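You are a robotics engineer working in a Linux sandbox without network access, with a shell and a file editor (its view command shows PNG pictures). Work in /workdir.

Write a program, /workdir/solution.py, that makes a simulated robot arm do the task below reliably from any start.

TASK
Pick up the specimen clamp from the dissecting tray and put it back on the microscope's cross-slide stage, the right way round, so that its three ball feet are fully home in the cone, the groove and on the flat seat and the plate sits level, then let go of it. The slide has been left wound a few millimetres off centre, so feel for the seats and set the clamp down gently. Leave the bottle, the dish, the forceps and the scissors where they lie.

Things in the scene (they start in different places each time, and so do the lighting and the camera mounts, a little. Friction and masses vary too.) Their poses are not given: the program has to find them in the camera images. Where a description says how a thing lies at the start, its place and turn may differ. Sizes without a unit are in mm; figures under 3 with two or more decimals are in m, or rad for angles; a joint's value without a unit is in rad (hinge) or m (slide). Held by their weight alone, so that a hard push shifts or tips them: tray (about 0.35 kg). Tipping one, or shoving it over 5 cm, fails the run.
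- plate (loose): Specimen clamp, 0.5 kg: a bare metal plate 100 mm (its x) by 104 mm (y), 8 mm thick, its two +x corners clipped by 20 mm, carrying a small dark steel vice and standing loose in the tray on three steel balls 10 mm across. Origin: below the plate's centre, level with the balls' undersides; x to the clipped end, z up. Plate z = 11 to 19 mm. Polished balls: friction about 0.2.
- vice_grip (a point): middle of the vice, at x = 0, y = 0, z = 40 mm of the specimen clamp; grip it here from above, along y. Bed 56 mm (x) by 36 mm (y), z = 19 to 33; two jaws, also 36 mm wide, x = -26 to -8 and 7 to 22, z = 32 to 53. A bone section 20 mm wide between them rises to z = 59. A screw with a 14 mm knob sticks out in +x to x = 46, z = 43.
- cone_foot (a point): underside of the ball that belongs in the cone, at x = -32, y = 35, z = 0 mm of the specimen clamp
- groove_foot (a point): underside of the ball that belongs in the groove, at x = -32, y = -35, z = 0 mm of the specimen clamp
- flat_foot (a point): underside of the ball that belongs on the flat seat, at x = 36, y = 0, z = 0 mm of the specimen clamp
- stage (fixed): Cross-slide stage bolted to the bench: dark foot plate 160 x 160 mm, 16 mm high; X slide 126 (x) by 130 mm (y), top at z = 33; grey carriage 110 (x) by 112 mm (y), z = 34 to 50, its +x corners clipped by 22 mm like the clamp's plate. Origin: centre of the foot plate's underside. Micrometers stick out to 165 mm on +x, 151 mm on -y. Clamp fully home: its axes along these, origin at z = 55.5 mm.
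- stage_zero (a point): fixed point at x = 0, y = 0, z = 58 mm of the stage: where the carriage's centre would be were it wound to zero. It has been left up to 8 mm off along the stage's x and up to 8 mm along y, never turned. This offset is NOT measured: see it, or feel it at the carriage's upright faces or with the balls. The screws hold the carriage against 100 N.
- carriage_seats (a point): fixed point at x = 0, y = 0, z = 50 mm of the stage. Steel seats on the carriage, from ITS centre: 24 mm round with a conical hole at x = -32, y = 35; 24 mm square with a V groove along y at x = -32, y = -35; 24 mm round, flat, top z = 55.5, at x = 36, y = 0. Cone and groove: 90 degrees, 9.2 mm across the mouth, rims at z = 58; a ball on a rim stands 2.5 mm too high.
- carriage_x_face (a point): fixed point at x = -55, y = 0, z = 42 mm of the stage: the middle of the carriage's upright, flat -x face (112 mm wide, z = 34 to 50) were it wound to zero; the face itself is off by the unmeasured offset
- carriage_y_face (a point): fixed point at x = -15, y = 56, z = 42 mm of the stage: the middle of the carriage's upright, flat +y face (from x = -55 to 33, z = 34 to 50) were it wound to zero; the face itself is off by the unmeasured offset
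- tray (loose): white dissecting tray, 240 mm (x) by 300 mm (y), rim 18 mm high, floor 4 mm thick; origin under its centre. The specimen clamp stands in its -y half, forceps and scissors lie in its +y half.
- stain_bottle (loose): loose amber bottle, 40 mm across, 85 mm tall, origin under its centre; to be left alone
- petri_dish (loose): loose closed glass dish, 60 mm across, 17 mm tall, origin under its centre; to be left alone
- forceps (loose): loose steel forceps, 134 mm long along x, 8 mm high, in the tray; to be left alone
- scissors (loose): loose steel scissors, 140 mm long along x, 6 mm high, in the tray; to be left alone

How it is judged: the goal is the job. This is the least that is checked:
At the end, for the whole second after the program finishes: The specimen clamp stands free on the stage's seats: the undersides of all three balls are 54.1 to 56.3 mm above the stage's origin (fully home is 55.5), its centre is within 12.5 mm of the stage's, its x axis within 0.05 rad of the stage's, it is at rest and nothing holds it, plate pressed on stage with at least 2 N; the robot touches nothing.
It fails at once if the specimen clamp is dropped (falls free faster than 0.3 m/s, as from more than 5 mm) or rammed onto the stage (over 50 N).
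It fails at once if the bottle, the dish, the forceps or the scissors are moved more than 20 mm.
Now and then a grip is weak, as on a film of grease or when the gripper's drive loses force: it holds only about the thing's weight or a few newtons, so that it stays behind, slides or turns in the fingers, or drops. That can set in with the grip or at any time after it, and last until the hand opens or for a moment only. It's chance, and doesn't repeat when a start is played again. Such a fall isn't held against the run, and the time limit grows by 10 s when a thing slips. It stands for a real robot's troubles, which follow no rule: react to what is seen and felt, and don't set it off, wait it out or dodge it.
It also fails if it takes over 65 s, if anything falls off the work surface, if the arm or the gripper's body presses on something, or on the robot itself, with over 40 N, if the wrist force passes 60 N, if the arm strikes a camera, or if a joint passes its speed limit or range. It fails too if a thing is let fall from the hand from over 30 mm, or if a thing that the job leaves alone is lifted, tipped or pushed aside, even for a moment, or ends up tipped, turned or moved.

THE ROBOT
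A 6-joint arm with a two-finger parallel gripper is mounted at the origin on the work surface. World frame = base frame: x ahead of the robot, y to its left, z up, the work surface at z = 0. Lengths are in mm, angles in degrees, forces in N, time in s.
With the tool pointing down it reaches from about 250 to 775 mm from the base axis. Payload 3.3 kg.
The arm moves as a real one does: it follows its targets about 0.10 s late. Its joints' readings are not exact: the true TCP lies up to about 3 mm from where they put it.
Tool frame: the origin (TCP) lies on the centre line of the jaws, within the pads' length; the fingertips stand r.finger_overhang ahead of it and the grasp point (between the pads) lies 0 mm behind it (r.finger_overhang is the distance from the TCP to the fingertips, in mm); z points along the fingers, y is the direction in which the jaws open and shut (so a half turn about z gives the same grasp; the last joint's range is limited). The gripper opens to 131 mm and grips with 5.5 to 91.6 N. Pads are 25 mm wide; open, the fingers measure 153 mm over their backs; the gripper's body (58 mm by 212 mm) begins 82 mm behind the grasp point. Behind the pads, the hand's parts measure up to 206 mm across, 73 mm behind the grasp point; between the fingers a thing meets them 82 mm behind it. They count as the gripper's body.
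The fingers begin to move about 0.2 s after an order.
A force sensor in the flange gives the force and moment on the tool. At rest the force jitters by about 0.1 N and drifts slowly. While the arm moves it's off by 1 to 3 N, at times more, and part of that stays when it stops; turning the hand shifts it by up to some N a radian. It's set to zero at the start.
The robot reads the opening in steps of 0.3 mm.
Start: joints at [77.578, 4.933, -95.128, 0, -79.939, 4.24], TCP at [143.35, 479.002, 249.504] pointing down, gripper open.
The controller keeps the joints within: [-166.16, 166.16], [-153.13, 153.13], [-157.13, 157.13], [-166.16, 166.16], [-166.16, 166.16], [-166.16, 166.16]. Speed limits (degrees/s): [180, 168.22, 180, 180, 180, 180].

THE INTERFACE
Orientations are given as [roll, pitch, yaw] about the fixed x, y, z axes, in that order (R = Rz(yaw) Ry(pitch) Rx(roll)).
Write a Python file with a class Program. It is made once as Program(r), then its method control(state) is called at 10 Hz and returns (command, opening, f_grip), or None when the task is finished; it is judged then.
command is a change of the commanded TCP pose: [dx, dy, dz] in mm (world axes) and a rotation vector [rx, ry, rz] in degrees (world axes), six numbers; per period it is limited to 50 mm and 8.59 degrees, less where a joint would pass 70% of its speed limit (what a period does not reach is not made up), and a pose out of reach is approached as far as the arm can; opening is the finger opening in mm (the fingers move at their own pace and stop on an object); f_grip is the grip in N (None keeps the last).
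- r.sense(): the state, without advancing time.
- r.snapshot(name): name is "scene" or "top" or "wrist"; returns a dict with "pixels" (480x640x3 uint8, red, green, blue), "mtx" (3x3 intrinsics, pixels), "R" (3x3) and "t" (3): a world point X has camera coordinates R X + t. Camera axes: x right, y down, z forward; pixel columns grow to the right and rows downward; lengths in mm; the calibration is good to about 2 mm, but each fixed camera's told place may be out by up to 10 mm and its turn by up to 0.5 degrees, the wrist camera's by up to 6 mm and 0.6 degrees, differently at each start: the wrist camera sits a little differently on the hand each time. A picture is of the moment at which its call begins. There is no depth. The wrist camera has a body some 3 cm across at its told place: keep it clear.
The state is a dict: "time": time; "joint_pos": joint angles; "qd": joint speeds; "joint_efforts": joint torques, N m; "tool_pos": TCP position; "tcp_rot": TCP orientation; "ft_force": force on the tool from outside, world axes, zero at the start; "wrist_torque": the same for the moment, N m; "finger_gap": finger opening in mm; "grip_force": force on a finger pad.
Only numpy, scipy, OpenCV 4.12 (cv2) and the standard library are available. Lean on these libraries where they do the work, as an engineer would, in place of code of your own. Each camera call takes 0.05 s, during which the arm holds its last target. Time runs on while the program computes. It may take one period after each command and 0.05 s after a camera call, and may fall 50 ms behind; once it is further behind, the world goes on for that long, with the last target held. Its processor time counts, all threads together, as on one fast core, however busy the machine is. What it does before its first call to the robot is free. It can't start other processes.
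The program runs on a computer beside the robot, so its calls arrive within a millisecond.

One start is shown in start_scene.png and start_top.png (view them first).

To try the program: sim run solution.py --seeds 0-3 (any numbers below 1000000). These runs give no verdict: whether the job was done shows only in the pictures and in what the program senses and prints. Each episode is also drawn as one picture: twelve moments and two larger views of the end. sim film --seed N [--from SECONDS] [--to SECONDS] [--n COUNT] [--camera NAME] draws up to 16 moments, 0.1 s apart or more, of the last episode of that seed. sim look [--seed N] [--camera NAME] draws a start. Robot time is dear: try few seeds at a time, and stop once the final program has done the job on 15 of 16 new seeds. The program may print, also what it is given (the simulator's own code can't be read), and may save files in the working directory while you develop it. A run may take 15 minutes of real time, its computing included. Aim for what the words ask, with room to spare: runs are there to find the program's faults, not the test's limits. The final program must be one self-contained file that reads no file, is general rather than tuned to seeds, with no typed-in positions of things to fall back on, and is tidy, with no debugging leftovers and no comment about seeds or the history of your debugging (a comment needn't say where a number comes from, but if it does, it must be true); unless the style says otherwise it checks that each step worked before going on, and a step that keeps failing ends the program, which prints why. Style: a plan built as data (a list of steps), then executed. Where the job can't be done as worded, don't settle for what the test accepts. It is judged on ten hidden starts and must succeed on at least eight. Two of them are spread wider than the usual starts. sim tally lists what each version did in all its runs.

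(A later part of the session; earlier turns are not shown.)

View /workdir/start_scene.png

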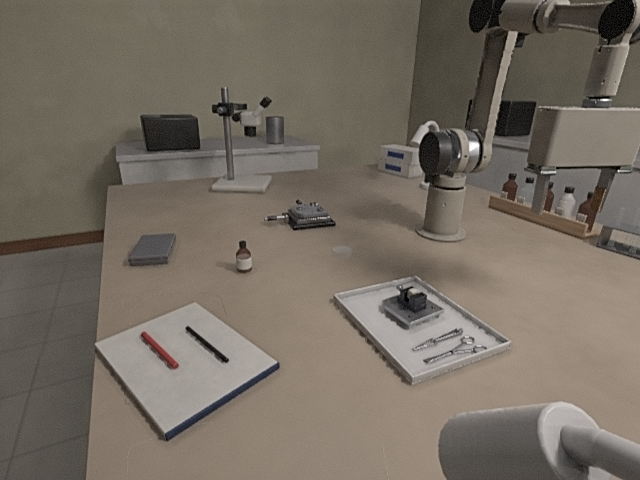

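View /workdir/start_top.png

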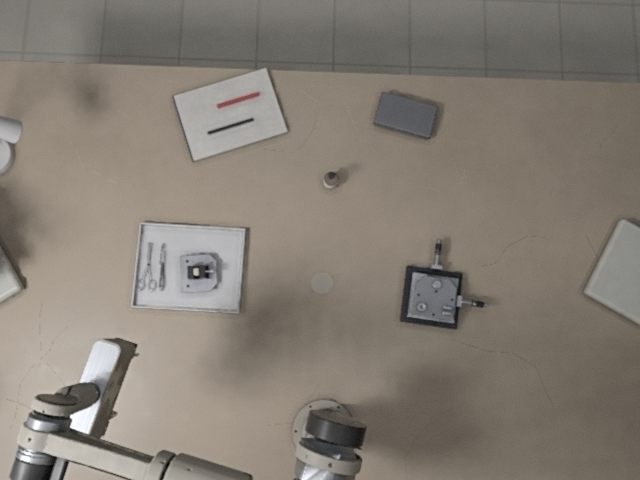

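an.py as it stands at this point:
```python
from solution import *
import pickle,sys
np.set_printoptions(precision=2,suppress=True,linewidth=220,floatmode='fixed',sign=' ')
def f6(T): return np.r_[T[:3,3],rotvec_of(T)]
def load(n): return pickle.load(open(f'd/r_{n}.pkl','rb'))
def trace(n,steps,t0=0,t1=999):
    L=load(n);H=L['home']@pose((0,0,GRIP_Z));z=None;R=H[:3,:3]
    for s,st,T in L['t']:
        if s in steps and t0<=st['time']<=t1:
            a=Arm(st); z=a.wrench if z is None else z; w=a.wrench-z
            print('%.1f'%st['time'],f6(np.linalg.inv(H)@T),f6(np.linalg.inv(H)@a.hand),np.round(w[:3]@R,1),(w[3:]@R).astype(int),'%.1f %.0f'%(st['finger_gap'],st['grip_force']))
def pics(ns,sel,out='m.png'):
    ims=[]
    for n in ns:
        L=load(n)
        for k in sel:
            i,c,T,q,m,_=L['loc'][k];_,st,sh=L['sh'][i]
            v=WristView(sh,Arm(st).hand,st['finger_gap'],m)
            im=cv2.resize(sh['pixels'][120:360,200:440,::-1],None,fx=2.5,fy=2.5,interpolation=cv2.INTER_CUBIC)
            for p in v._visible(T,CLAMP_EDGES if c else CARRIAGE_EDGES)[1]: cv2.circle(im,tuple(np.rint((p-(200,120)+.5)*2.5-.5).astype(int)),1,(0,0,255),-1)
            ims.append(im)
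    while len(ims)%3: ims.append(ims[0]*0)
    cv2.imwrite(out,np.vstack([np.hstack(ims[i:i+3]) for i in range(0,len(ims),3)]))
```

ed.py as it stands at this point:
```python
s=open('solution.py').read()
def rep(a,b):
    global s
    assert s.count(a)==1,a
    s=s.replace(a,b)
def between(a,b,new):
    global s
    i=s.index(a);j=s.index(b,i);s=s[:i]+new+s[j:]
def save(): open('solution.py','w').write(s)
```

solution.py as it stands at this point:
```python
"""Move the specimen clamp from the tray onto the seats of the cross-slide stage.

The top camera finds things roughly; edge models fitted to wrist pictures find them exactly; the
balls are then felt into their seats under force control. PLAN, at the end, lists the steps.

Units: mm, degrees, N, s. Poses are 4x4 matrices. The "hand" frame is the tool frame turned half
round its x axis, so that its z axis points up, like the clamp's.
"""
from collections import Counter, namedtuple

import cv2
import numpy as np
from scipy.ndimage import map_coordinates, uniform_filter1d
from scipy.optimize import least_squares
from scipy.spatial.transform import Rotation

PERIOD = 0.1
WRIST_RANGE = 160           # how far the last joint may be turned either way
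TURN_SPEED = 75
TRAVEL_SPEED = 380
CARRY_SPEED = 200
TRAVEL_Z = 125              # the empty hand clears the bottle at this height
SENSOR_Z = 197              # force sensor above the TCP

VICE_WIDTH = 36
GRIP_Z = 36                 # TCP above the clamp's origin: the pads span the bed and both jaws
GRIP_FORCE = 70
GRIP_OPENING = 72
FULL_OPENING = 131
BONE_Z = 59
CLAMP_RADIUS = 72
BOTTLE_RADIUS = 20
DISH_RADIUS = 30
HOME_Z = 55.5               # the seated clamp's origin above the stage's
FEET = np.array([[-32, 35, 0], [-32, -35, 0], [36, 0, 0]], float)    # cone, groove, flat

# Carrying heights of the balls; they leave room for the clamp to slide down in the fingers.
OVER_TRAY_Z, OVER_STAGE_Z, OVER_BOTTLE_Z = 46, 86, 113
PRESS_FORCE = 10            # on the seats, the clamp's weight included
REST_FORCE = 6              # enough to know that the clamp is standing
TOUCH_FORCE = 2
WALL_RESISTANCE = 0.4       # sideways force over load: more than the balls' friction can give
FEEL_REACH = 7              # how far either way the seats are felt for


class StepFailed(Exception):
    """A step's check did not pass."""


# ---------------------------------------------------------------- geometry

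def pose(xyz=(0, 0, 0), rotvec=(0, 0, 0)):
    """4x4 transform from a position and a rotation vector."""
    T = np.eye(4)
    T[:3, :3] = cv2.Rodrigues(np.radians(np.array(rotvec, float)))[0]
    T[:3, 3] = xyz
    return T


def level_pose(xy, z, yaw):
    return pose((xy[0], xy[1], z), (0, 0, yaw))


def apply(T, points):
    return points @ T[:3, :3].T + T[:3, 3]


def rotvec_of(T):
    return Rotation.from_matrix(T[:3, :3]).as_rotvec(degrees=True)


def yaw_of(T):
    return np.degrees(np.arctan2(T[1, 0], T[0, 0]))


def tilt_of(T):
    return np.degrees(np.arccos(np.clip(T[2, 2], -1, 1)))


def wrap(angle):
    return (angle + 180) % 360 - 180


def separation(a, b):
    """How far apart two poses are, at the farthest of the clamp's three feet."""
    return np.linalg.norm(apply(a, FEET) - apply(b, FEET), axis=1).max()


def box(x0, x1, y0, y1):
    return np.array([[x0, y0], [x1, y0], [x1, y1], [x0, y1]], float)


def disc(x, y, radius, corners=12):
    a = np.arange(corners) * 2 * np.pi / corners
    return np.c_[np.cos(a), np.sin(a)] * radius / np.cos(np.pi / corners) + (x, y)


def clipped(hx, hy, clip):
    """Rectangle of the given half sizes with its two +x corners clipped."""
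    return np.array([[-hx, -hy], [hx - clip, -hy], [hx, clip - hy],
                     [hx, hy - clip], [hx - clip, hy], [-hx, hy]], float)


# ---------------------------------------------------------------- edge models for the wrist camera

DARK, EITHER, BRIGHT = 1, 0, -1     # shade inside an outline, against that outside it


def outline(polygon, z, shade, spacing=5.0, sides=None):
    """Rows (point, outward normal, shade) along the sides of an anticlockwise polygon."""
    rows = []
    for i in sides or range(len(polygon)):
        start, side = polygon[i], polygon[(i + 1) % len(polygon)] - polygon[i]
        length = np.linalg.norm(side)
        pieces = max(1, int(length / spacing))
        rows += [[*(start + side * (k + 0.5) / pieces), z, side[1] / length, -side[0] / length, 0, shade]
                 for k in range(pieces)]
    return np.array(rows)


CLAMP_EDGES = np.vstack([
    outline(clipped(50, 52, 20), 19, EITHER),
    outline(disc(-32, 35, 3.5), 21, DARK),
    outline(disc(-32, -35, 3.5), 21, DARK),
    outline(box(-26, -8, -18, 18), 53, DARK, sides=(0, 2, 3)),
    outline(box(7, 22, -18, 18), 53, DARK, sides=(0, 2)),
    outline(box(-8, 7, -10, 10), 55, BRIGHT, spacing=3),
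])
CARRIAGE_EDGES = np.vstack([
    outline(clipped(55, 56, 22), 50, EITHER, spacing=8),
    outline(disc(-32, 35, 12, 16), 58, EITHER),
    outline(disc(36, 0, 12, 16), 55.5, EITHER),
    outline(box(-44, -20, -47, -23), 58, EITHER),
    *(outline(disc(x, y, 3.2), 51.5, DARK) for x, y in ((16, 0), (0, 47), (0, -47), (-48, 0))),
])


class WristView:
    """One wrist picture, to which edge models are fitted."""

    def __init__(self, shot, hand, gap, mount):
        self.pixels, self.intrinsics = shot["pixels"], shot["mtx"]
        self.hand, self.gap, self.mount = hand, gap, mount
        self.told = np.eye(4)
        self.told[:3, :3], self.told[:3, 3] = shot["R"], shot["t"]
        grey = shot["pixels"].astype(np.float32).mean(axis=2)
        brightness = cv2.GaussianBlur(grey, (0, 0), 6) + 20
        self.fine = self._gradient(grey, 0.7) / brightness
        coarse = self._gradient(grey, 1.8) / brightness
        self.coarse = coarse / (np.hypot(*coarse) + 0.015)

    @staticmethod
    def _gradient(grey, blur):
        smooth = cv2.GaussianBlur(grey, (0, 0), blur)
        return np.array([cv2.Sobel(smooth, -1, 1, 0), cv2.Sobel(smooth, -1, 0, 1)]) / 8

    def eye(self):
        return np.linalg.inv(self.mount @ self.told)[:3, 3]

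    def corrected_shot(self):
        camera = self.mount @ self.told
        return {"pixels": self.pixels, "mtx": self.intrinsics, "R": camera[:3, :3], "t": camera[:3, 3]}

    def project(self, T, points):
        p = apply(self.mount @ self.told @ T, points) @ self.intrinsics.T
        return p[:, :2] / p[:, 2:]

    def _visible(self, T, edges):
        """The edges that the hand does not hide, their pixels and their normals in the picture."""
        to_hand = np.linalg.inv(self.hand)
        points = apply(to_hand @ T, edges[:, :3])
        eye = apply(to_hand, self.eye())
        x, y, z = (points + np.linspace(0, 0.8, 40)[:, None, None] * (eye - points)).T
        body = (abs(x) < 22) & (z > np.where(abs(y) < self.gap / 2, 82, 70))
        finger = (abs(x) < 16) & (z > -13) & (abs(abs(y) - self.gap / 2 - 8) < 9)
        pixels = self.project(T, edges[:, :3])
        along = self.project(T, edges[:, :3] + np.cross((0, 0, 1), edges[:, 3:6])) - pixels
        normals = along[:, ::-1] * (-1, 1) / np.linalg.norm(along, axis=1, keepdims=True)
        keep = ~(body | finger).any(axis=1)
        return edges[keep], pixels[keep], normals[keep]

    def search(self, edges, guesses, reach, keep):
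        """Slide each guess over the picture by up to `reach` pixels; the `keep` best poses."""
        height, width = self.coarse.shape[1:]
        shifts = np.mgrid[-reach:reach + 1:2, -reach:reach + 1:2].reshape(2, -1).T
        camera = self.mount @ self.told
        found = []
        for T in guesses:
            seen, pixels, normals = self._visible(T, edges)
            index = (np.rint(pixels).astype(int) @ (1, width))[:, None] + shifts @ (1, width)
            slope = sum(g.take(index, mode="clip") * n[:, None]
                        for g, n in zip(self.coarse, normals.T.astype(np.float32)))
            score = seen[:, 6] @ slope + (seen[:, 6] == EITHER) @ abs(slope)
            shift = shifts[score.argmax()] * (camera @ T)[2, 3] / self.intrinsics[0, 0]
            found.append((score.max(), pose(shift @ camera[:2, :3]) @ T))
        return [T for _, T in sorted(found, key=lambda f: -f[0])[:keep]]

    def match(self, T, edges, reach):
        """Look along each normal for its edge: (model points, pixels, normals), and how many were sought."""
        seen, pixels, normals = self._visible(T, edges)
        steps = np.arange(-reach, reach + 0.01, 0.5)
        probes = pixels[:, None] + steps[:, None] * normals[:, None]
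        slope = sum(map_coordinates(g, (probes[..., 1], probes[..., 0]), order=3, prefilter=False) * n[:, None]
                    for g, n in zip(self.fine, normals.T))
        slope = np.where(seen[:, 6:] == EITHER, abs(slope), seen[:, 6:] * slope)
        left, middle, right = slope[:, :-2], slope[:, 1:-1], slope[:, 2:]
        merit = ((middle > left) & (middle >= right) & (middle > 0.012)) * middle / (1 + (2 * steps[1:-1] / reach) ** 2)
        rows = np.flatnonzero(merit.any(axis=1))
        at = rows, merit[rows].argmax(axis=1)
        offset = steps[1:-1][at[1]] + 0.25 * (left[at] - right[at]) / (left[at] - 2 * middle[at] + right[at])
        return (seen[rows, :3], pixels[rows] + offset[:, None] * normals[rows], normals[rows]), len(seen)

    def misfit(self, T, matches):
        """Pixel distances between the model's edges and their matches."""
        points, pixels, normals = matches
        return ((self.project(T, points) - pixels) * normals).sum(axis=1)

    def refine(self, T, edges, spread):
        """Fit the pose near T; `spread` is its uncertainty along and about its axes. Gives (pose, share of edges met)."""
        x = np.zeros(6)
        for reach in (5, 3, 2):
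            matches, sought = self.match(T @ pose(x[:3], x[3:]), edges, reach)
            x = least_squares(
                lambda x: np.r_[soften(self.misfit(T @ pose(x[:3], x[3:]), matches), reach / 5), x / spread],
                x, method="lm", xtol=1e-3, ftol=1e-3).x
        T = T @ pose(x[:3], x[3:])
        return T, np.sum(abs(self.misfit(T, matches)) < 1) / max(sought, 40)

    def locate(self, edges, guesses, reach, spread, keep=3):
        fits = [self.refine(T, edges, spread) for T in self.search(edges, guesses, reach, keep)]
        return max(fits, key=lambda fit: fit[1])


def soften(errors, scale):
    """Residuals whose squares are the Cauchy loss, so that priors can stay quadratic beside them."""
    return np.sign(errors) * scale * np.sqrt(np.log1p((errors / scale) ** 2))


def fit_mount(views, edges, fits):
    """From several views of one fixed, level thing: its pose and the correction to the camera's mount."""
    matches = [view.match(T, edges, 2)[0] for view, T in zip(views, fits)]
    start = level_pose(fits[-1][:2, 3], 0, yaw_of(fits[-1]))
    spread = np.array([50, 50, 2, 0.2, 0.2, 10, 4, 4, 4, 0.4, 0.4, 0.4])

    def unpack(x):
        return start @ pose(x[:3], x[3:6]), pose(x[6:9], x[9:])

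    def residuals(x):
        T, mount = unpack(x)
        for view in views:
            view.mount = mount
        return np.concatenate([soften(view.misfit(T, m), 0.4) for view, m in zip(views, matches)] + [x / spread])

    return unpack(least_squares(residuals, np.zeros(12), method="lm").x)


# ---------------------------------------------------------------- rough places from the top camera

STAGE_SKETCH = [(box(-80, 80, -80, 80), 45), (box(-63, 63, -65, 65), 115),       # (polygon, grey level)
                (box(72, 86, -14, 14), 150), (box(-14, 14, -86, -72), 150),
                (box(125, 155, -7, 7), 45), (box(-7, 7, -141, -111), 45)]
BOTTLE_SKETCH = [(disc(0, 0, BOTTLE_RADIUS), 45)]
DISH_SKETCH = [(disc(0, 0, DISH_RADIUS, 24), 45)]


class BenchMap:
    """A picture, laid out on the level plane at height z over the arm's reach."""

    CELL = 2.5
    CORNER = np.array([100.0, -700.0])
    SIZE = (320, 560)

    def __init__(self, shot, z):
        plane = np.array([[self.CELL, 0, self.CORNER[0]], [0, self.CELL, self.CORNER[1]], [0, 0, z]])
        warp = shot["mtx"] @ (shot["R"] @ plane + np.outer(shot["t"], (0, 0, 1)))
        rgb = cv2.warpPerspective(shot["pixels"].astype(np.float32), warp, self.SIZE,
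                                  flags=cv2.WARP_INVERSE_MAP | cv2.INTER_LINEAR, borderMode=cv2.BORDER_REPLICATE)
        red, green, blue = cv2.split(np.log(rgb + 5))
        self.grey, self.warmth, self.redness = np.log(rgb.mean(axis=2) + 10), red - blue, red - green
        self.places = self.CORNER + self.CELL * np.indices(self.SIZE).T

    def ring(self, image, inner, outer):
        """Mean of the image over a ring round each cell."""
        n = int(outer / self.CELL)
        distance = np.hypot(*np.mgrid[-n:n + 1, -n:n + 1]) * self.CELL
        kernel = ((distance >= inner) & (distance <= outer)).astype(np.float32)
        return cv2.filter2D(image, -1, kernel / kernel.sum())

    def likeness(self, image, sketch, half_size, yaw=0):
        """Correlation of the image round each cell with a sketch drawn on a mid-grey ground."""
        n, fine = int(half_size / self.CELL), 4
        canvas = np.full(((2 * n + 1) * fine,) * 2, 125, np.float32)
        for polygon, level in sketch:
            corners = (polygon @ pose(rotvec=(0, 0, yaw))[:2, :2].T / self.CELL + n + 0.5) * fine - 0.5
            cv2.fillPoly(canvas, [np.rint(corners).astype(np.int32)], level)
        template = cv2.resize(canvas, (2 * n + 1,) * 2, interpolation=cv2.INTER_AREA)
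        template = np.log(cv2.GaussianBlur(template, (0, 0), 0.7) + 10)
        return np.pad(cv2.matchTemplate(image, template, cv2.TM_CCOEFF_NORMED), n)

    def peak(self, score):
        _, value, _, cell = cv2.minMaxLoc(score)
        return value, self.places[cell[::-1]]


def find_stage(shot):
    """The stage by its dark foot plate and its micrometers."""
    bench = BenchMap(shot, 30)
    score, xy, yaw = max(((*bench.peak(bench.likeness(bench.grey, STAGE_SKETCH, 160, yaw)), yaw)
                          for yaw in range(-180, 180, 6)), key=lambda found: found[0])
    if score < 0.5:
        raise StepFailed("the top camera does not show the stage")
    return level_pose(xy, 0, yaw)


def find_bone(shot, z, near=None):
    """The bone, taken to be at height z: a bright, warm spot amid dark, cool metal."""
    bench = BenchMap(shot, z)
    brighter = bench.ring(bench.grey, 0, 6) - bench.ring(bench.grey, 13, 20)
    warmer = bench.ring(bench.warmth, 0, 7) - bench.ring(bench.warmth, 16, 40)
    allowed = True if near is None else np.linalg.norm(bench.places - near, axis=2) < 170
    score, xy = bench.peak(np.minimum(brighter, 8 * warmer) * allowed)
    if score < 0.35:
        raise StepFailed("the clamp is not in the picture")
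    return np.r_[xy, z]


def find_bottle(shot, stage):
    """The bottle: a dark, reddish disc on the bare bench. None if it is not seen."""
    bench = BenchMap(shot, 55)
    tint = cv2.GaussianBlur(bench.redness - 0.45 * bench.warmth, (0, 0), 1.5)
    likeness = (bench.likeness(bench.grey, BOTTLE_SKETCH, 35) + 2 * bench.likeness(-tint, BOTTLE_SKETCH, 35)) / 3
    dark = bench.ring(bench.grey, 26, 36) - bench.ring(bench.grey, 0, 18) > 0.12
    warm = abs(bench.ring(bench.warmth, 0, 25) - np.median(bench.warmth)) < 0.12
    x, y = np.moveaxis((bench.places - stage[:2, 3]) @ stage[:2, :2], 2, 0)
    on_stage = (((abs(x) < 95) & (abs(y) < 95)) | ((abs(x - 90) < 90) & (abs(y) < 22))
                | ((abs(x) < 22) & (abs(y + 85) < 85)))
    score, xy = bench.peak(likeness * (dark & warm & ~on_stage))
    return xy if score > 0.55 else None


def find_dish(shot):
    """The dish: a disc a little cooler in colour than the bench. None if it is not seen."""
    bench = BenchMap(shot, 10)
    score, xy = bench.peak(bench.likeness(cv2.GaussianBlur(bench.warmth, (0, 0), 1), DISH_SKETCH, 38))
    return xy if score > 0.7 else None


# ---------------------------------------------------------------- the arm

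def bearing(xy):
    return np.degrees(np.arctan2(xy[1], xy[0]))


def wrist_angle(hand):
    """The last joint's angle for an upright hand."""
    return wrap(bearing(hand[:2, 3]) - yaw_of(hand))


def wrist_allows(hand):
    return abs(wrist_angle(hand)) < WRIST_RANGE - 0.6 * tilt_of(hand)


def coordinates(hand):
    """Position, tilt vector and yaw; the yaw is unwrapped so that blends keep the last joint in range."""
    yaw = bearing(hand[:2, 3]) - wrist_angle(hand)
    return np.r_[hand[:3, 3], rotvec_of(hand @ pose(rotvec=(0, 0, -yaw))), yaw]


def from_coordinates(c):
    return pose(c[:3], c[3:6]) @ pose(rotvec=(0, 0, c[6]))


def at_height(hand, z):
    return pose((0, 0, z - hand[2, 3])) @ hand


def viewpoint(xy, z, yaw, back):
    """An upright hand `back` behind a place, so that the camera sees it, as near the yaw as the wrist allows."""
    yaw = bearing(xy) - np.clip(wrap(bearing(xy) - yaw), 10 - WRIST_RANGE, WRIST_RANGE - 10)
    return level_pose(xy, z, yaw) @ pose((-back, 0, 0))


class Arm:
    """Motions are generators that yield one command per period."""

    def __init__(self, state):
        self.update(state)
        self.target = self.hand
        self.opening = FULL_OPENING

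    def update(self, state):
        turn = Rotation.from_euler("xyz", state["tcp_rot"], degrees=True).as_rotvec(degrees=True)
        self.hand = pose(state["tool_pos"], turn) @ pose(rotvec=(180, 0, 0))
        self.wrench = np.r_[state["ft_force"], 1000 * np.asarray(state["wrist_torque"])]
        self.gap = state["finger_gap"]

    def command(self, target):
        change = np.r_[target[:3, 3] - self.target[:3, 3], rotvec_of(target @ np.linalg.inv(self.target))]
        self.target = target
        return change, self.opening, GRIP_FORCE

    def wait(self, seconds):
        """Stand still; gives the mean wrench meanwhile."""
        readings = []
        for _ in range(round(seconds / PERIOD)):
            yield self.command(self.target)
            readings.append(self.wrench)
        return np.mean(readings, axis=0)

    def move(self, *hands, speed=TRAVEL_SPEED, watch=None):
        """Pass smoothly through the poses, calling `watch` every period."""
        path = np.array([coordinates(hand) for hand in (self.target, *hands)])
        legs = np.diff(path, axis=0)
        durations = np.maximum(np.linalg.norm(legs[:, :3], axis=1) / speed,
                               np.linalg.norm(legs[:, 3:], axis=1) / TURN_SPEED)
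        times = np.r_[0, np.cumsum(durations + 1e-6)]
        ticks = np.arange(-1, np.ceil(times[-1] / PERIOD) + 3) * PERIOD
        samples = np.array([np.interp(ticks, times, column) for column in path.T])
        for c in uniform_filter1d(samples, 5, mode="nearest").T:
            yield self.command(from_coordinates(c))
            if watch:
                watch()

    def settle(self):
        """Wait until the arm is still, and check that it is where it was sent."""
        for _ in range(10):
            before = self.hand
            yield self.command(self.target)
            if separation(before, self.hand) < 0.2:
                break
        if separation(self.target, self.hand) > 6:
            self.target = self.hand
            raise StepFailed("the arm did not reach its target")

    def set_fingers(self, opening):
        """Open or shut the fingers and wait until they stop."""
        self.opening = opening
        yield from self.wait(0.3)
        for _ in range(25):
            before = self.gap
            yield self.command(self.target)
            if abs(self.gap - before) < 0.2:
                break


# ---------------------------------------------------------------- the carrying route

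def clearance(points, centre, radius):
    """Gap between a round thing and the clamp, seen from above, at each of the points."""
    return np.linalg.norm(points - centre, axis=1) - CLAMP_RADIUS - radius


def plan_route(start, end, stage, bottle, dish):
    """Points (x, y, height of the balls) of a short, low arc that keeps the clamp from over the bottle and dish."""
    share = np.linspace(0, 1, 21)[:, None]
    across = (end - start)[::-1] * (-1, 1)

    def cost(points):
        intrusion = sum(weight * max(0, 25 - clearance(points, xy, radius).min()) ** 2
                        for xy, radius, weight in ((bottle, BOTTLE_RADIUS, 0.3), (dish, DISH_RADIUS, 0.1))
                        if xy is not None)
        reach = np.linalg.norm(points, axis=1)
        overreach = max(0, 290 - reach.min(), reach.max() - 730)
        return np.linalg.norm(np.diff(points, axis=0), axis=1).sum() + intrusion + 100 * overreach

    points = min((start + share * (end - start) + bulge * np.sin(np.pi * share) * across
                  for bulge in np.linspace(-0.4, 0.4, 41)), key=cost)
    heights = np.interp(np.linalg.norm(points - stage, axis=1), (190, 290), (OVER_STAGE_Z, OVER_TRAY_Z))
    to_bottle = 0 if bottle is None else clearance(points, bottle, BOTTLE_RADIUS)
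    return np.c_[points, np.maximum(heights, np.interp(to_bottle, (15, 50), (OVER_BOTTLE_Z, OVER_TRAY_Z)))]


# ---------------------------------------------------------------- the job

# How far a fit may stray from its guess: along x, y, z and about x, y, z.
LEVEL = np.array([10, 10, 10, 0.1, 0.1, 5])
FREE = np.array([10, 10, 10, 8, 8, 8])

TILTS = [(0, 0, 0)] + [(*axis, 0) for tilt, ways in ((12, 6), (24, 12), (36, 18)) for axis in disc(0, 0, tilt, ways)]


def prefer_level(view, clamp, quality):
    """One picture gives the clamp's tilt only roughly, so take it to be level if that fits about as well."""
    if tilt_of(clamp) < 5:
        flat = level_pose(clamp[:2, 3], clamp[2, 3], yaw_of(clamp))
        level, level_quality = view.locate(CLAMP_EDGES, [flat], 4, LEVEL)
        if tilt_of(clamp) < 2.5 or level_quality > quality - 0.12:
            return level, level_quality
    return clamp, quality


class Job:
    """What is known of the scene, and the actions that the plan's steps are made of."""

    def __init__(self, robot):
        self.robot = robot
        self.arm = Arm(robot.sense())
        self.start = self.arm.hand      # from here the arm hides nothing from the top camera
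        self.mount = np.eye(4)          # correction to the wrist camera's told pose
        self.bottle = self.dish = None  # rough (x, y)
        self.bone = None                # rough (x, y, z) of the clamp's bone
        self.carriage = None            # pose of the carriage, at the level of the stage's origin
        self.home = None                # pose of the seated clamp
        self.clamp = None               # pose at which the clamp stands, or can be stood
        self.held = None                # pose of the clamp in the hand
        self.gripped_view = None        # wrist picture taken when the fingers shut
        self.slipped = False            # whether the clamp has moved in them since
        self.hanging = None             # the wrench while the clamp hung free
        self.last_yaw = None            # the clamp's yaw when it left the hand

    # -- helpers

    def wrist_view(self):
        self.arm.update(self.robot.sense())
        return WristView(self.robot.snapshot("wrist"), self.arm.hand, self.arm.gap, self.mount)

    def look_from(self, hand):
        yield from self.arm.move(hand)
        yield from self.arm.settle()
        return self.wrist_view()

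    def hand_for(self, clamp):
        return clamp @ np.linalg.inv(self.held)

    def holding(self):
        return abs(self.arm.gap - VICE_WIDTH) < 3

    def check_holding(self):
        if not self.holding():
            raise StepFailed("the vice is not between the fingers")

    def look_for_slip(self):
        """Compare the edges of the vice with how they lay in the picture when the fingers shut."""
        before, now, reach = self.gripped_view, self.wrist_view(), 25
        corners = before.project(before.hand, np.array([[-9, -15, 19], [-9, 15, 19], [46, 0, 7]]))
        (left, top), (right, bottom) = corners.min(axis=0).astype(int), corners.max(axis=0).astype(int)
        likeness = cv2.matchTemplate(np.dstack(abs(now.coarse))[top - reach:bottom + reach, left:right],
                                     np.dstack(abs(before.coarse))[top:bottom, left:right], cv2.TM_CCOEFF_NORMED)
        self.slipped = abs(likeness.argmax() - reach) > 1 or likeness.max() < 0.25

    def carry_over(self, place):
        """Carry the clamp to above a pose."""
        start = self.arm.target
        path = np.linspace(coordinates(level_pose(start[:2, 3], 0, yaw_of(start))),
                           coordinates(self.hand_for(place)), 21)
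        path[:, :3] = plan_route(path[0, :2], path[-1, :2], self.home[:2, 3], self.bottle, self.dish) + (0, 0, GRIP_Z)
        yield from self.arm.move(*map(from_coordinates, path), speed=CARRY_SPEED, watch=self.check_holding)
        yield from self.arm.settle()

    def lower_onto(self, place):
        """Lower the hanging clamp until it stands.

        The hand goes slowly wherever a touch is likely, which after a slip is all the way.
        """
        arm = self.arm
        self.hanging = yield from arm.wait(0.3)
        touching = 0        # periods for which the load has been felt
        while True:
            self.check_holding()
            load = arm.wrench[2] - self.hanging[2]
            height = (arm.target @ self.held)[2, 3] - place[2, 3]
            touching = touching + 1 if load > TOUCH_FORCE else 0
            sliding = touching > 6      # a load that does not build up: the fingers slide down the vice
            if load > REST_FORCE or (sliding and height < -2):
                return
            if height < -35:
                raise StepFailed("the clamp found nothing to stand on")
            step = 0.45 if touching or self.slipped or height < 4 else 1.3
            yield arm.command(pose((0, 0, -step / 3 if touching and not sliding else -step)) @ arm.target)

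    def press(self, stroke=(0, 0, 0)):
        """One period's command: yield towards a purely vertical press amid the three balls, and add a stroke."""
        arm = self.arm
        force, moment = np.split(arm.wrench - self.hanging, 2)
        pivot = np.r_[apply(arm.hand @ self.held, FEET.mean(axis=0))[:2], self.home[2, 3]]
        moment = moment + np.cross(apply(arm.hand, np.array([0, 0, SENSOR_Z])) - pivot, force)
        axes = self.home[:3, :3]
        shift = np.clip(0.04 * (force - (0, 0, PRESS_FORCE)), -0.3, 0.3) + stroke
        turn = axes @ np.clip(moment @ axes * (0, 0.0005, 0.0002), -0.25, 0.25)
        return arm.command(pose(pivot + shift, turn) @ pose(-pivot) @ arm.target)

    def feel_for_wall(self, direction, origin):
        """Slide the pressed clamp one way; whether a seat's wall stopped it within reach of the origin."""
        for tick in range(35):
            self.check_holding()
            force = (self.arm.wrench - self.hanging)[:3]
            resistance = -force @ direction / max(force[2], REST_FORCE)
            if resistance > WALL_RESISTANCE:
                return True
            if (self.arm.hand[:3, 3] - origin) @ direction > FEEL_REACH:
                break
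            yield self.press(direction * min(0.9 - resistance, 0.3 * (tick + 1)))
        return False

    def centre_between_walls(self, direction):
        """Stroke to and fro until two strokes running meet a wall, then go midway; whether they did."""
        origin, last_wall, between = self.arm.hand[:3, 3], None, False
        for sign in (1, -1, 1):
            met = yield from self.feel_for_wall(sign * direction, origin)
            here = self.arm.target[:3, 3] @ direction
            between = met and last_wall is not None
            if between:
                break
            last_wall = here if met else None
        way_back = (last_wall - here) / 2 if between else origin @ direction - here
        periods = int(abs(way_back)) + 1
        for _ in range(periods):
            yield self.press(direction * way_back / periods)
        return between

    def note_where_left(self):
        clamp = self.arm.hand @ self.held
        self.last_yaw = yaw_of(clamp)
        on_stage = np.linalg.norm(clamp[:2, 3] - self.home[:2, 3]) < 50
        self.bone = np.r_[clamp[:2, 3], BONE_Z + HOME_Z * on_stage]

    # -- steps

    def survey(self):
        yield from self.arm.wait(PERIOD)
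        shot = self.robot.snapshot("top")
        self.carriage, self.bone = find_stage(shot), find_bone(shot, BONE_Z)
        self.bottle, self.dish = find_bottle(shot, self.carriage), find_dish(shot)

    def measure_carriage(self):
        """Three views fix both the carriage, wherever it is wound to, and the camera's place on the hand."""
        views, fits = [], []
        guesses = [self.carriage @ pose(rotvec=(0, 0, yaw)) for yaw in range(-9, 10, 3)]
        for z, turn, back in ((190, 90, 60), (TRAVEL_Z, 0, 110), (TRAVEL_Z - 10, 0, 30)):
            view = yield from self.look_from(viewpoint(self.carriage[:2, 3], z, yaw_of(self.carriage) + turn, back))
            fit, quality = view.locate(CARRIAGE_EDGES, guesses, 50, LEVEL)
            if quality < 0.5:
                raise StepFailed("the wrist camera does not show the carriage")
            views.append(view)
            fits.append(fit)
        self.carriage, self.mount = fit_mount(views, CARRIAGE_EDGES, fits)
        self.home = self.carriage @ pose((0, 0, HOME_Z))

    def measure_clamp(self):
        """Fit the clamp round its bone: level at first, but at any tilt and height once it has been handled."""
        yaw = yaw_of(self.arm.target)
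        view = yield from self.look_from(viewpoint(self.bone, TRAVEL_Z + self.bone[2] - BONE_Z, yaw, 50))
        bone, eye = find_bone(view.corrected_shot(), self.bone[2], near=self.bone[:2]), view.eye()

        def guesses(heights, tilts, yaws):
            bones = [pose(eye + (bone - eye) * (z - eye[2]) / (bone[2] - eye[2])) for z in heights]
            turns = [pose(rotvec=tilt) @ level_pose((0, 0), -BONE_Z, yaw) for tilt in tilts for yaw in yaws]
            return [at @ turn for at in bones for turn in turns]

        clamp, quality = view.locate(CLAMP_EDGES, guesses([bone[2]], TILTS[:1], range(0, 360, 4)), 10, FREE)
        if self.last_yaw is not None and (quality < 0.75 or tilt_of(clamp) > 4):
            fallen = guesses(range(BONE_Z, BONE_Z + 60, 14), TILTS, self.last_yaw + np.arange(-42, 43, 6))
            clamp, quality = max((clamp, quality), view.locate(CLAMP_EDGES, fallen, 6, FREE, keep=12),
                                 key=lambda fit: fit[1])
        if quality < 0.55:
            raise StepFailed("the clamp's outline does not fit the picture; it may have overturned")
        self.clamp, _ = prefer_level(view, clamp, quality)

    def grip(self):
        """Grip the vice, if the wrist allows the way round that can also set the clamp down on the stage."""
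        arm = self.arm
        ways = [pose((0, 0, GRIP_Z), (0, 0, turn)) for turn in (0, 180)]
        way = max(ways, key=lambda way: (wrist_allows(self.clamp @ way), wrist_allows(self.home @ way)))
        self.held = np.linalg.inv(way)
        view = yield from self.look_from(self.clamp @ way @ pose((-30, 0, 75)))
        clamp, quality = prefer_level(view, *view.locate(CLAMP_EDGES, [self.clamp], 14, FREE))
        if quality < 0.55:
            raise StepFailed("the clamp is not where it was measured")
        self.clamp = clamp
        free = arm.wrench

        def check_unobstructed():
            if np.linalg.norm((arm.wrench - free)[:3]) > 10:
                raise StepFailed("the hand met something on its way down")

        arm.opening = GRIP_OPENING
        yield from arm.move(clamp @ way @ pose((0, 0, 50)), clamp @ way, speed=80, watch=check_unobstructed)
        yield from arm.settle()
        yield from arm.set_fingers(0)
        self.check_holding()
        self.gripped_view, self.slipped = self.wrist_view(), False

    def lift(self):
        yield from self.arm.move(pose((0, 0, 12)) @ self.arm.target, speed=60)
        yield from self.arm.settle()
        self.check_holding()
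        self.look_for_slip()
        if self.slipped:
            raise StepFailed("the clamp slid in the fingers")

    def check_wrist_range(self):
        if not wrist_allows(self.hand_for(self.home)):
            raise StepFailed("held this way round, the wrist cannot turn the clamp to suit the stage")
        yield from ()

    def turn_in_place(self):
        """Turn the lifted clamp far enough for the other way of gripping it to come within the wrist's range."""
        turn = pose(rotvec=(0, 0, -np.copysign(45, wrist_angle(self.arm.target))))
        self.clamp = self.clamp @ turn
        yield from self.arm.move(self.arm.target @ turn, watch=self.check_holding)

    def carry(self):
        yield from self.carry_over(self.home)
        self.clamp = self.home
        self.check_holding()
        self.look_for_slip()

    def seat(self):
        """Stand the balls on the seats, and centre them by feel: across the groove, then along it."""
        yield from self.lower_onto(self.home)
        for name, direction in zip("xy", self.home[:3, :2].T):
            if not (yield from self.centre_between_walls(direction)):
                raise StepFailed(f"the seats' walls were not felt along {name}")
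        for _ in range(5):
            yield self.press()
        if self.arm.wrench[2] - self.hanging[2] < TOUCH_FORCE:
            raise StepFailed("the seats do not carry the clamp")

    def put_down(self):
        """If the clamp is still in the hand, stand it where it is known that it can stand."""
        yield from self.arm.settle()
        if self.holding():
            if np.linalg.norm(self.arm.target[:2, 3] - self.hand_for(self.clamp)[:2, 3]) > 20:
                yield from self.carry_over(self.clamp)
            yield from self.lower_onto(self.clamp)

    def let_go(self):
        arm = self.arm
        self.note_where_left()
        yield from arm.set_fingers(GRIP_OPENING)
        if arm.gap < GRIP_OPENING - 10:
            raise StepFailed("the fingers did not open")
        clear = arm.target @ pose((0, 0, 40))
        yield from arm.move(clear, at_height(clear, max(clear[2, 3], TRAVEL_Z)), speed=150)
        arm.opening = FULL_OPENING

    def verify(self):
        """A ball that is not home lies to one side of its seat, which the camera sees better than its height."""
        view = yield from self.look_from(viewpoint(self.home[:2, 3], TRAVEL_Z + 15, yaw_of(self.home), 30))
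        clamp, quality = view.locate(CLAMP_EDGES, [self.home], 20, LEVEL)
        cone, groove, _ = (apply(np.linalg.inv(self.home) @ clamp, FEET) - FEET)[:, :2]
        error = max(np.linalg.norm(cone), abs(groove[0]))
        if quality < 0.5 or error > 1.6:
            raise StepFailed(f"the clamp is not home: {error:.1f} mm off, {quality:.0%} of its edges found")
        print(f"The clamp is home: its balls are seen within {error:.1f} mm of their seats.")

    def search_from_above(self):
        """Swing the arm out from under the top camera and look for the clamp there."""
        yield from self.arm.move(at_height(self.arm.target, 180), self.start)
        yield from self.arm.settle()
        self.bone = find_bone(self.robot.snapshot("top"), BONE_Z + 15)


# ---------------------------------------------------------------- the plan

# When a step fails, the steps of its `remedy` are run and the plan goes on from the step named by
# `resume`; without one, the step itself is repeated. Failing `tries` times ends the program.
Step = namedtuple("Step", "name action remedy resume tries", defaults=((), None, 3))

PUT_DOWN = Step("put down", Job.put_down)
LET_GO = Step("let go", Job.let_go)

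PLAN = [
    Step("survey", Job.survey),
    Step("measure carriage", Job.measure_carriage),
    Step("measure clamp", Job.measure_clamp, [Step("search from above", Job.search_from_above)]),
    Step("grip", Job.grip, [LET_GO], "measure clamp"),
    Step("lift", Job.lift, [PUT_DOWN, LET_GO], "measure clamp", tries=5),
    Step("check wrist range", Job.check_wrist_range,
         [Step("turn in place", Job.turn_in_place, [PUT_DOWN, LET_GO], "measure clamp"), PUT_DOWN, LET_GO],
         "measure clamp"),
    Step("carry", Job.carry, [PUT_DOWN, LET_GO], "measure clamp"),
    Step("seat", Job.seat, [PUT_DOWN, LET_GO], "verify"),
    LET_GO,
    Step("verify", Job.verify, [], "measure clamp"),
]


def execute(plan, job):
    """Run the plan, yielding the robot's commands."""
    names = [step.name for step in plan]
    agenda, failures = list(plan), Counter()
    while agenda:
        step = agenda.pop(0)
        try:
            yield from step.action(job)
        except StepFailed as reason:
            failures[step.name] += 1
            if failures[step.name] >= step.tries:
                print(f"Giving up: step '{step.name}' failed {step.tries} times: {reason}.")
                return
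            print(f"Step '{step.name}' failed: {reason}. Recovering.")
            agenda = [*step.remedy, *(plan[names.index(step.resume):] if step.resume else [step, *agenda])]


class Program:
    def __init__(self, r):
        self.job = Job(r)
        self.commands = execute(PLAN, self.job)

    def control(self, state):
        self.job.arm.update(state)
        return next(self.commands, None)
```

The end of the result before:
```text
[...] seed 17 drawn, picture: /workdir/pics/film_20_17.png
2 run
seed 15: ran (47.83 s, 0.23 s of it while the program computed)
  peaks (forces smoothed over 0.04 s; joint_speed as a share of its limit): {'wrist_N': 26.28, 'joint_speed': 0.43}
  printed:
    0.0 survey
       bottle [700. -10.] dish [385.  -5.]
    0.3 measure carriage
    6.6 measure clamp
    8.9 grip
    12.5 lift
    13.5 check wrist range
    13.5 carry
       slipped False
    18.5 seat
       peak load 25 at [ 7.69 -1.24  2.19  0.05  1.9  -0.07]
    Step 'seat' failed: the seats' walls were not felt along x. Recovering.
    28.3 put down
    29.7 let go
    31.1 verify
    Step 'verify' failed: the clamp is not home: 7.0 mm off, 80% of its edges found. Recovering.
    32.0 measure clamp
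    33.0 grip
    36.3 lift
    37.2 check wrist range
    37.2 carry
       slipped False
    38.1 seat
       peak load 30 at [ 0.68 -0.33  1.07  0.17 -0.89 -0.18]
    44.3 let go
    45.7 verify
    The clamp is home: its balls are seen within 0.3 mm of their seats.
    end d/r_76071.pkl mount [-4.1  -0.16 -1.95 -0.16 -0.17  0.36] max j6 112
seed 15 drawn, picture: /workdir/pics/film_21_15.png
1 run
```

```bash
cd /workdir; python3 -c "
from an import *
L=load(81597)
for l in L['loc']: print(l[3],f6(l[2]))
ims=[]
for k in (0,1):
    i,c,T,q,m,_=L['loc'][k];_,st,sh=L['sh'][i];v=WristView(sh,Arm(st).hand,131,m)
    o=(v.project(T,np.array([[0,0,50.]]))[0]-100).astype(int)
    im=cv2.resize(sh['pixels'][o[1]:o[1]+200,o[0]:o[0]+200,::-1],None,fx=4,fy=4,interpolation=cv2.INTER_CUBIC)
    for p in v._visible(T,CARRIAGE_EDGES)[1]: cv2.circle(im,tuple(np.rint((p-o+.5)*4-.5).astype(int)),1,(0,0,255),-1)
    ims.append(im)
cv2.imwrite('m.png',np.hstack(ims))
trace(76071,['seat'],23,27)" | cut -c1-125
```

View /workdir/m.png

```text
0.773972602739726 [ 499.87 -212.65    2.65    0.00    0.00   -6.03]
0.3013698630136986 [ 505.14 -222.27   -7.84    0.00    0.00   -3.68]
0.7808219178082192 [ 499.90 -212.66    2.69   -0.00    0.00   -6.02]
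0.2945205479452055 [ 503.50 -223.04   -7.07   -0.00    0.00   -6.10]
0.7534246575342466 [ 499.90 -212.67    2.46   -0.00   -0.00   -6.00]
0.3013698630136986 [ 505.70 -223.97  -11.55   -0.00   -0.00   -8.35]
Traceback (most recent call last):
  File "<string>", line 9, in <module>
    im=cv2.resize(sh['pixels'][o[1]:o[1]+200,o[0]:o[0]+200,::-1],None,fx=4,fy=4,interpolation=cv2.INTER_CUBIC)
cv2.error: OpenCV(4.12.0) /io/opencv/modules/imgproc/src/resize.cpp:4208: error: (-215:Assertion failed) !ssize.empty() in function 'resize'
```

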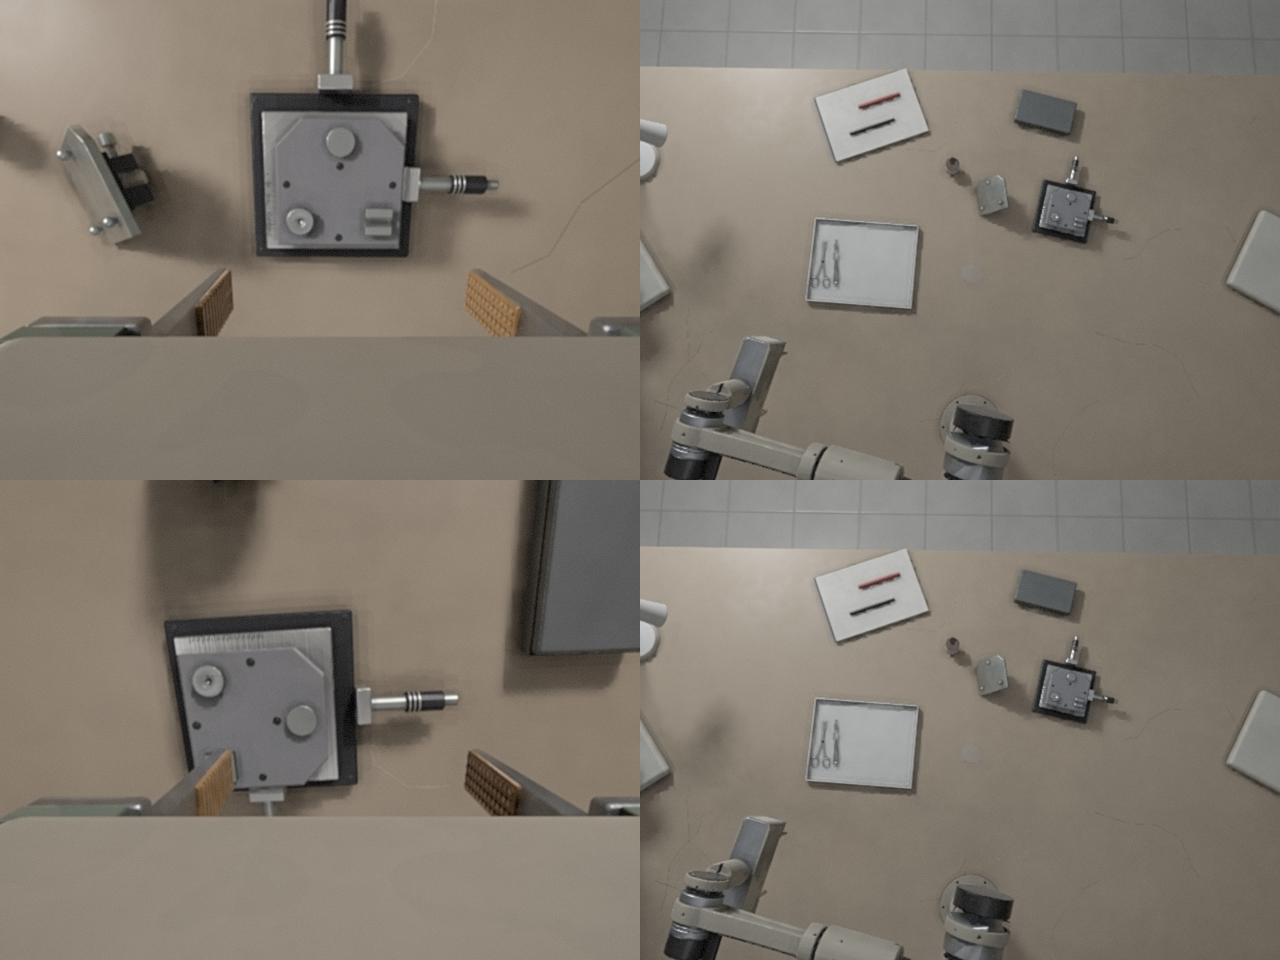

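```bash
cd /workdir; cat > t5.py <<'E'
from an import *
import glob
rng=np.random.default_rng(0);bad=0;n=0;Q=[];QC=[]
for f in sorted(glob.glob('d/r_*')):
    L=pickle.load(open(f,'rb'));T0=L['loc'][0][2]
    for i,c,T,q,m,step in L['loc']:
        _,st,sh=L['sh'][i]
        if not c:
            v=WristView(sh,Arm(st).hand,131,np.eye(4));qs=[]
            for k in range(5):
                G=level_pose(T0[:2,3]+rng.uniform(-28,28,2),0,yaw_of(T0)+rng.uniform(-5,5))
                qs.append(v.locate(CARRIAGE_EDGES,[G@pose(rotvec=(0,0,y)) for y in range(-9,10,3)],50,LEVEL)[1])
            Q+=qs
            if min(qs)<.65: print(f,i,np.array(qs))
        elif step in('measure clamp','verify') and q>.6 and tilt_of(T)<4:
            v=WristView(sh,Arm(st).hand,st['finger_gap'],m)
            b=find_bone(v.corrected_shot(),T[2,3]+55,T[:2,3])
            T2,q=v.locate(CLAMP_EDGES,[level_pose(b,b[2]-59,y+rng.uniform()*0) for y in range(0,360,4)],10,FREE);QC.append(q)
            if q<.7 or separation(T,T2)>5: print('clamp',f,i,q,separation(T,T2))
for q in(Q,QC): print(len(q),np.percentile(q,[0,2,10,50]))
E
python3 t5.py; python3 - <<'E'
from ed import *
between("    def search(","    def match(",'''    def search(self, edges, guesses, reach, keep):
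        """Slide each guess over the picture by up to `reach` pixels, at its own height; the `keep` best poses."""
        stride = (1, self.coarse.shape[2])
        shifts = np.mgrid[-reach:reach + 1:2, -reach:reach + 1:2].reshape(2, -1).T
        to_ray = np.linalg.inv(self.intrinsics @ (self.mount @ self.told)[:3, :3])
        eye, middle = self.eye(), edges[:, :3].mean(axis=0)
        found = []
        for T in guesses:
            seen, pixels, normals = self._visible(T, edges)
            index = (np.rint(pixels).astype(int) @ stride)[:, None] + shifts @ stride
            slope = sum(g.take(index, mode="clip") * n[:, None]
                        for g, n in zip(self.coarse, normals.T.astype(np.float32)))
            score = seen[:, 6] @ slope + 0.6 * (seen[:, 6] == EITHER) @ abs(slope)
            ray = to_ray @ np.r_[self.project(T, middle[None])[0] + shifts[score.argmax()], 1]
            before = apply(T, middle)
            found.append((score.max(), pose(eye + ray * (before[2] - eye[2]) / ray[2] - before) @ T))
        return [T for _, T in sorted(found, key=lambda f: -f[0])[:keep]]

''')
rep('''        fits = [self.refine(T, edges, spread) for T in self.search(edges, guesses, reach, keep)]
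''','''        """The best fit that starts from any of the guesses: (pose, share of edges met)."""
        rough = self.search(edges, guesses, reach, 2 * keep)
        fits = [self.refine(T, edges, spread) for T in self.search(edges, rough, 4, keep)]
''')
rep("            fits.append(fit)\n","            fits.append(fit)\n            guesses.append(fit)\n")
save()
E
echo after; python3 t5.py;  python3 -c "
from an import *
trace(76071,['seat'],22.5,27)" | cut -c1-125 | awk 'NR%2'
```

```text
d/r_43344.pkl 1 [ 0.90  0.41  0.90  0.90  0.90]
d/r_43344.pkl 2 [ 0.27  0.81  0.30  0.81  0.29]
d/r_43344.pkl 3 [ 0.79  0.79  0.45  0.78  0.79]
d/r_43569.pkl 1 [ 0.51  0.84  0.46  0.39  0.84]
d/r_43569.pkl 2 [ 0.40  0.82  0.85  0.85  0.86]
d/r_43569.pkl 3 [ 0.83  0.84  0.32  0.84  0.84]
d/r_50310.pkl 1 [ 0.92  0.93  0.56  0.92  0.93]
d/r_50310.pkl 2 [ 0.48  0.85  0.90  0.28  0.40]
d/r_50310.pkl 3 [ 0.82  0.42  0.82  0.52  0.39]
d/r_51090.pkl 1 [ 0.92  0.92  0.92  0.92  0.47]
d/r_51090.pkl 2 [ 0.37  0.88  0.34  0.49  0.88]
d/r_51090.pkl 3 [ 0.93  0.27  0.93  0.37  0.93]
d/r_60187.pkl 1 [ 0.90  0.54  0.84  0.47  0.89]
d/r_60187.pkl 2 [ 0.37  0.84  0.50  0.48  0.50]
d/r_60187.pkl 3 [ 0.50  0.45  0.86  0.84  0.86]
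d/r_60568.pkl 1 [ 0.89  0.41  0.90  0.90  0.90]
d/r_60568.pkl 2 [ 0.52  0.35  0.42  0.47  0.86]
d/r_60568.pkl 3 [ 0.47  0.83  0.82  0.27  0.83]
d/r_61550.pkl 1 [ 0.44  0.90  0.92  0.91  0.91]
d/r_61550.pkl 2 [ 0.41  0.92  0.92  0.74  0.93]
d/r_61550.pkl 3 [ 0.84  0.86  0.36  0.32  0.32]
d/r_65755.pkl 1 [ 0.85  0.49  0.85  0.86  0.86]
d/r_65755.pkl 2 [ 0.79  0.75  0.36  0.36  0.50]
d/r_65755.pkl 3 [ 0.83  0.43  0.76  0.79  0.78]
d/r_67284.pkl 2 [ 0.31  0.38  0.29  0.87  0.42]
d/r_67284.pkl 3 [ 0.34  0.83  0.67  0.39  0.42]
d/r_71413.pkl 1 [ 0.49  0.56  0.86  0.84  0.60]
d/r_71413.pkl 2 [ 0.47  0.82  0.82  0.25  0.81]
d/r_71413.pkl 3 [ 0.29  0.47  0.34  0.51  0.43]
d/r_76071.pkl 2 [ 0.36  0.91  0.51  0.29  0.34]
d/r_76071.pkl 3 [ 0.86  0.86  0.84  0.45  0.38]
d/r_79497.pkl 1 [ 0.86  0.86  0.86  0.86  0.45]
d/r_79497.pkl 2 [ 0.84  0.34  0.55  0.32  0.41]
d/r_79497.pkl 3 [ 0.40  0.84  0.84  0.85  0.34]
d/r_81597.pkl 2 [ 0.42  0.33  0.32  0.42  0.77]
d/r_81597.pkl 3 [ 0.78  0.37  0.78  0.78  0.78]
d/r_81597.pkl 4 [ 0.28  0.36  0.25  0.23  0.79]
d/r_81597.pkl 5 [ 0.75  0.76  0.75  0.40  0.77]
d/r_81597.pkl 6 [ 0.79  0.80  0.79  0.27  0.35]
d/r_87492.pkl 1 [ 0.82  0.82  0.83  0.82  0.47]
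d/r_87492.pkl 2 [ 0.47  0.32  0.35  0.84  0.29]
d/r_87492.pkl 3 [ 0.36  0.35  0.91  0.91  0.36]
225 [ 0.23  0.27  0.33  0.78]
36 [ 0.71  0.72  0.77  0.82]
after
clamp d/r_87492.pkl 12 0.6906474820143885 3.3141535094404646
225 [ 0.75  0.76  0.78  0.86]
36 [ 0.69  0.72  0.78  0.82]
22.5 [ 9.93 -2.29  3.59 -0.00  1.33  0.01] [ 6.50 -2.63  1.94 -0.08  1.73  0.02] [ 0.00  0.00  0.00] [ 0  0  0] 35.4 70
22.7 [11.08 -2.30  4.17 -0.00  1.37  0.02] [ 7.18 -2.48  2.26 -0.09  1.68  0.05] [  2.50  -0.50 -17.50] [-362 -781   40] 35.4
22.9 [12.44 -2.30  3.80 -0.00  1.45  0.03] [10.02 -2.26  2.79 -0.07  1.53  0.08] [  4.20  -0.70 -23.90] [ -489 -1352     9] 3
23.1 [14.07 -2.29  3.21 -0.00  1.40  0.03] [13.16 -2.20  3.08 -0.04  1.40  0.06] [  4.20  -0.40 -25.10] [ -523 -1423     6] 3
23.3 [13.18 -2.30  2.61 -0.00  1.40  0.03] [13.76 -2.05  3.08 -0.01  1.38  0.05] [  4.10  -0.50 -25.00] [ -525 -1404     6] 3
23.5 [11.29 -2.32  2.01 -0.00  1.36  0.03] [13.86 -2.03  2.70 -0.01  1.32  0.05] [  5.10  -0.50 -23.20] [ -499 -1497    -8] 3
23.7 [10.14 -2.38  1.59 -0.00  1.50  0.01] [12.26 -1.62  2.49 -0.03  1.28  0.09] [  6.50  -1.30 -16.60] [ -494 -1406   -10] 3
23.9 [ 9.21 -2.42  1.41  0.00  1.92  0.01] [11.71 -1.48  2.44 -0.01  1.33  0.09] [  7.10  -1.10 -16.80] [ -550 -1483    -9] 3
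24.1 [ 8.30 -2.47  1.06  0.00  2.24 -0.00] [ 8.44 -0.98  2.17  0.08  1.93  0.01] [  6.50   1.30 -13.30] [  -89 -1548   -40] 3
24.3 [ 7.12 -2.36  1.18  0.00  2.36 -0.01] [ 7.99 -1.29  2.18  0.05  2.08  0.01] [  6.40   0.20 -14.90] [ -331 -1717   -11] 3
24.5 [ 5.80 -2.29  1.18  0.00  2.31 -0.01] [ 7.68 -1.40  2.23  0.03  2.13  0.03] [  5.70   0.90 -16.70] [ -223 -1630   -15] 3
24.7 [ 4.51 -2.19  1.29  0.00  2.28 -0.01] [ 7.09 -1.61  2.08 -0.00  2.17  0.03] [ 7.40  0.50 -9.10] [ -290 -1919    -9] 35.4
24.9 [ 3.24 -2.16  1.72  0.00  2.18 -0.02] [ 5.02 -1.62  1.99  0.01  2.24 -0.02] [  7.10  -0.20 -12.40] [ -378 -1917   -23] 3
25.1 [ 2.14 -2.14  1.86  0.00  2.07 -0.02] [ 2.78 -1.50  1.90  0.03  2.29 -0.02] [  7.50  -0.30 -15.30] [ -555 -2186    -2] 3
25.3 [ 1.11 -2.12  1.88  0.00  1.88 -0.02] [ 1.23 -1.58  1.90  0.01  2.22  0.01] [  6.80  -0.10 -15.60] [ -470 -2119     3] 3
25.5 [-0.06 -2.04  1.88  0.00  1.66 -0.02] [ 0.11 -2.02  1.98 -0.07  1.86  0.04] [  8.00   0.40 -17.10] [ -184 -2022  -116] 3
25.7 [ 1.16 -2.00  1.64  0.00  1.75 -0.06] [-0.58 -1.90  2.04 -0.04  1.78 -0.00] [  6.30  -0.30 -18.20] [ -358 -1660   -73] 3
25.9 [ 3.38 -2.00  1.36  0.00  1.86 -0.09] [ 0.43 -2.03  1.96 -0.02  1.75 -0.10] [  3.30   0.10 -19.20] [ -264 -1206   -26] 3
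26.1 [ 4.49 -1.89  1.26  0.00  1.70 -0.09] [ 3.56 -2.81  1.91 -0.03  1.69 -0.18] [  1.10   1.40 -12.70] [  58 -566   30] 35.4
26.3 [ 5.53 -1.77  1.45  0.00  1.59 -0.07] [ 3.69 -2.76  1.96 -0.02  1.67 -0.18] [  1.50   0.70 -15.20] [-166 -642   27] 35.4
26.5 [ 6.45 -1.68  1.44  0.00  1.53 -0.06] [ 4.48 -2.71  2.02  0.02  1.63 -0.20] [  1.20   0.70 -14.30] [ -30 -499   31] 35.4
26.7 [ 7.41 -1.59  1.52  0.00  1.54 -0.04] [ 5.33 -2.88  2.07  0.02  1.60 -0.21] [  1.30   0.90 -13.70] [ -50 -418   18] 35.4
26.9 [ 8.64 -1.51  1.58  0.00  1.72 -0.03] [ 7.21 -3.02  2.22 -0.00  1.54 -0.23] [  2.00  -0.20 -14.60] [-350 -543   25] 35.4
```

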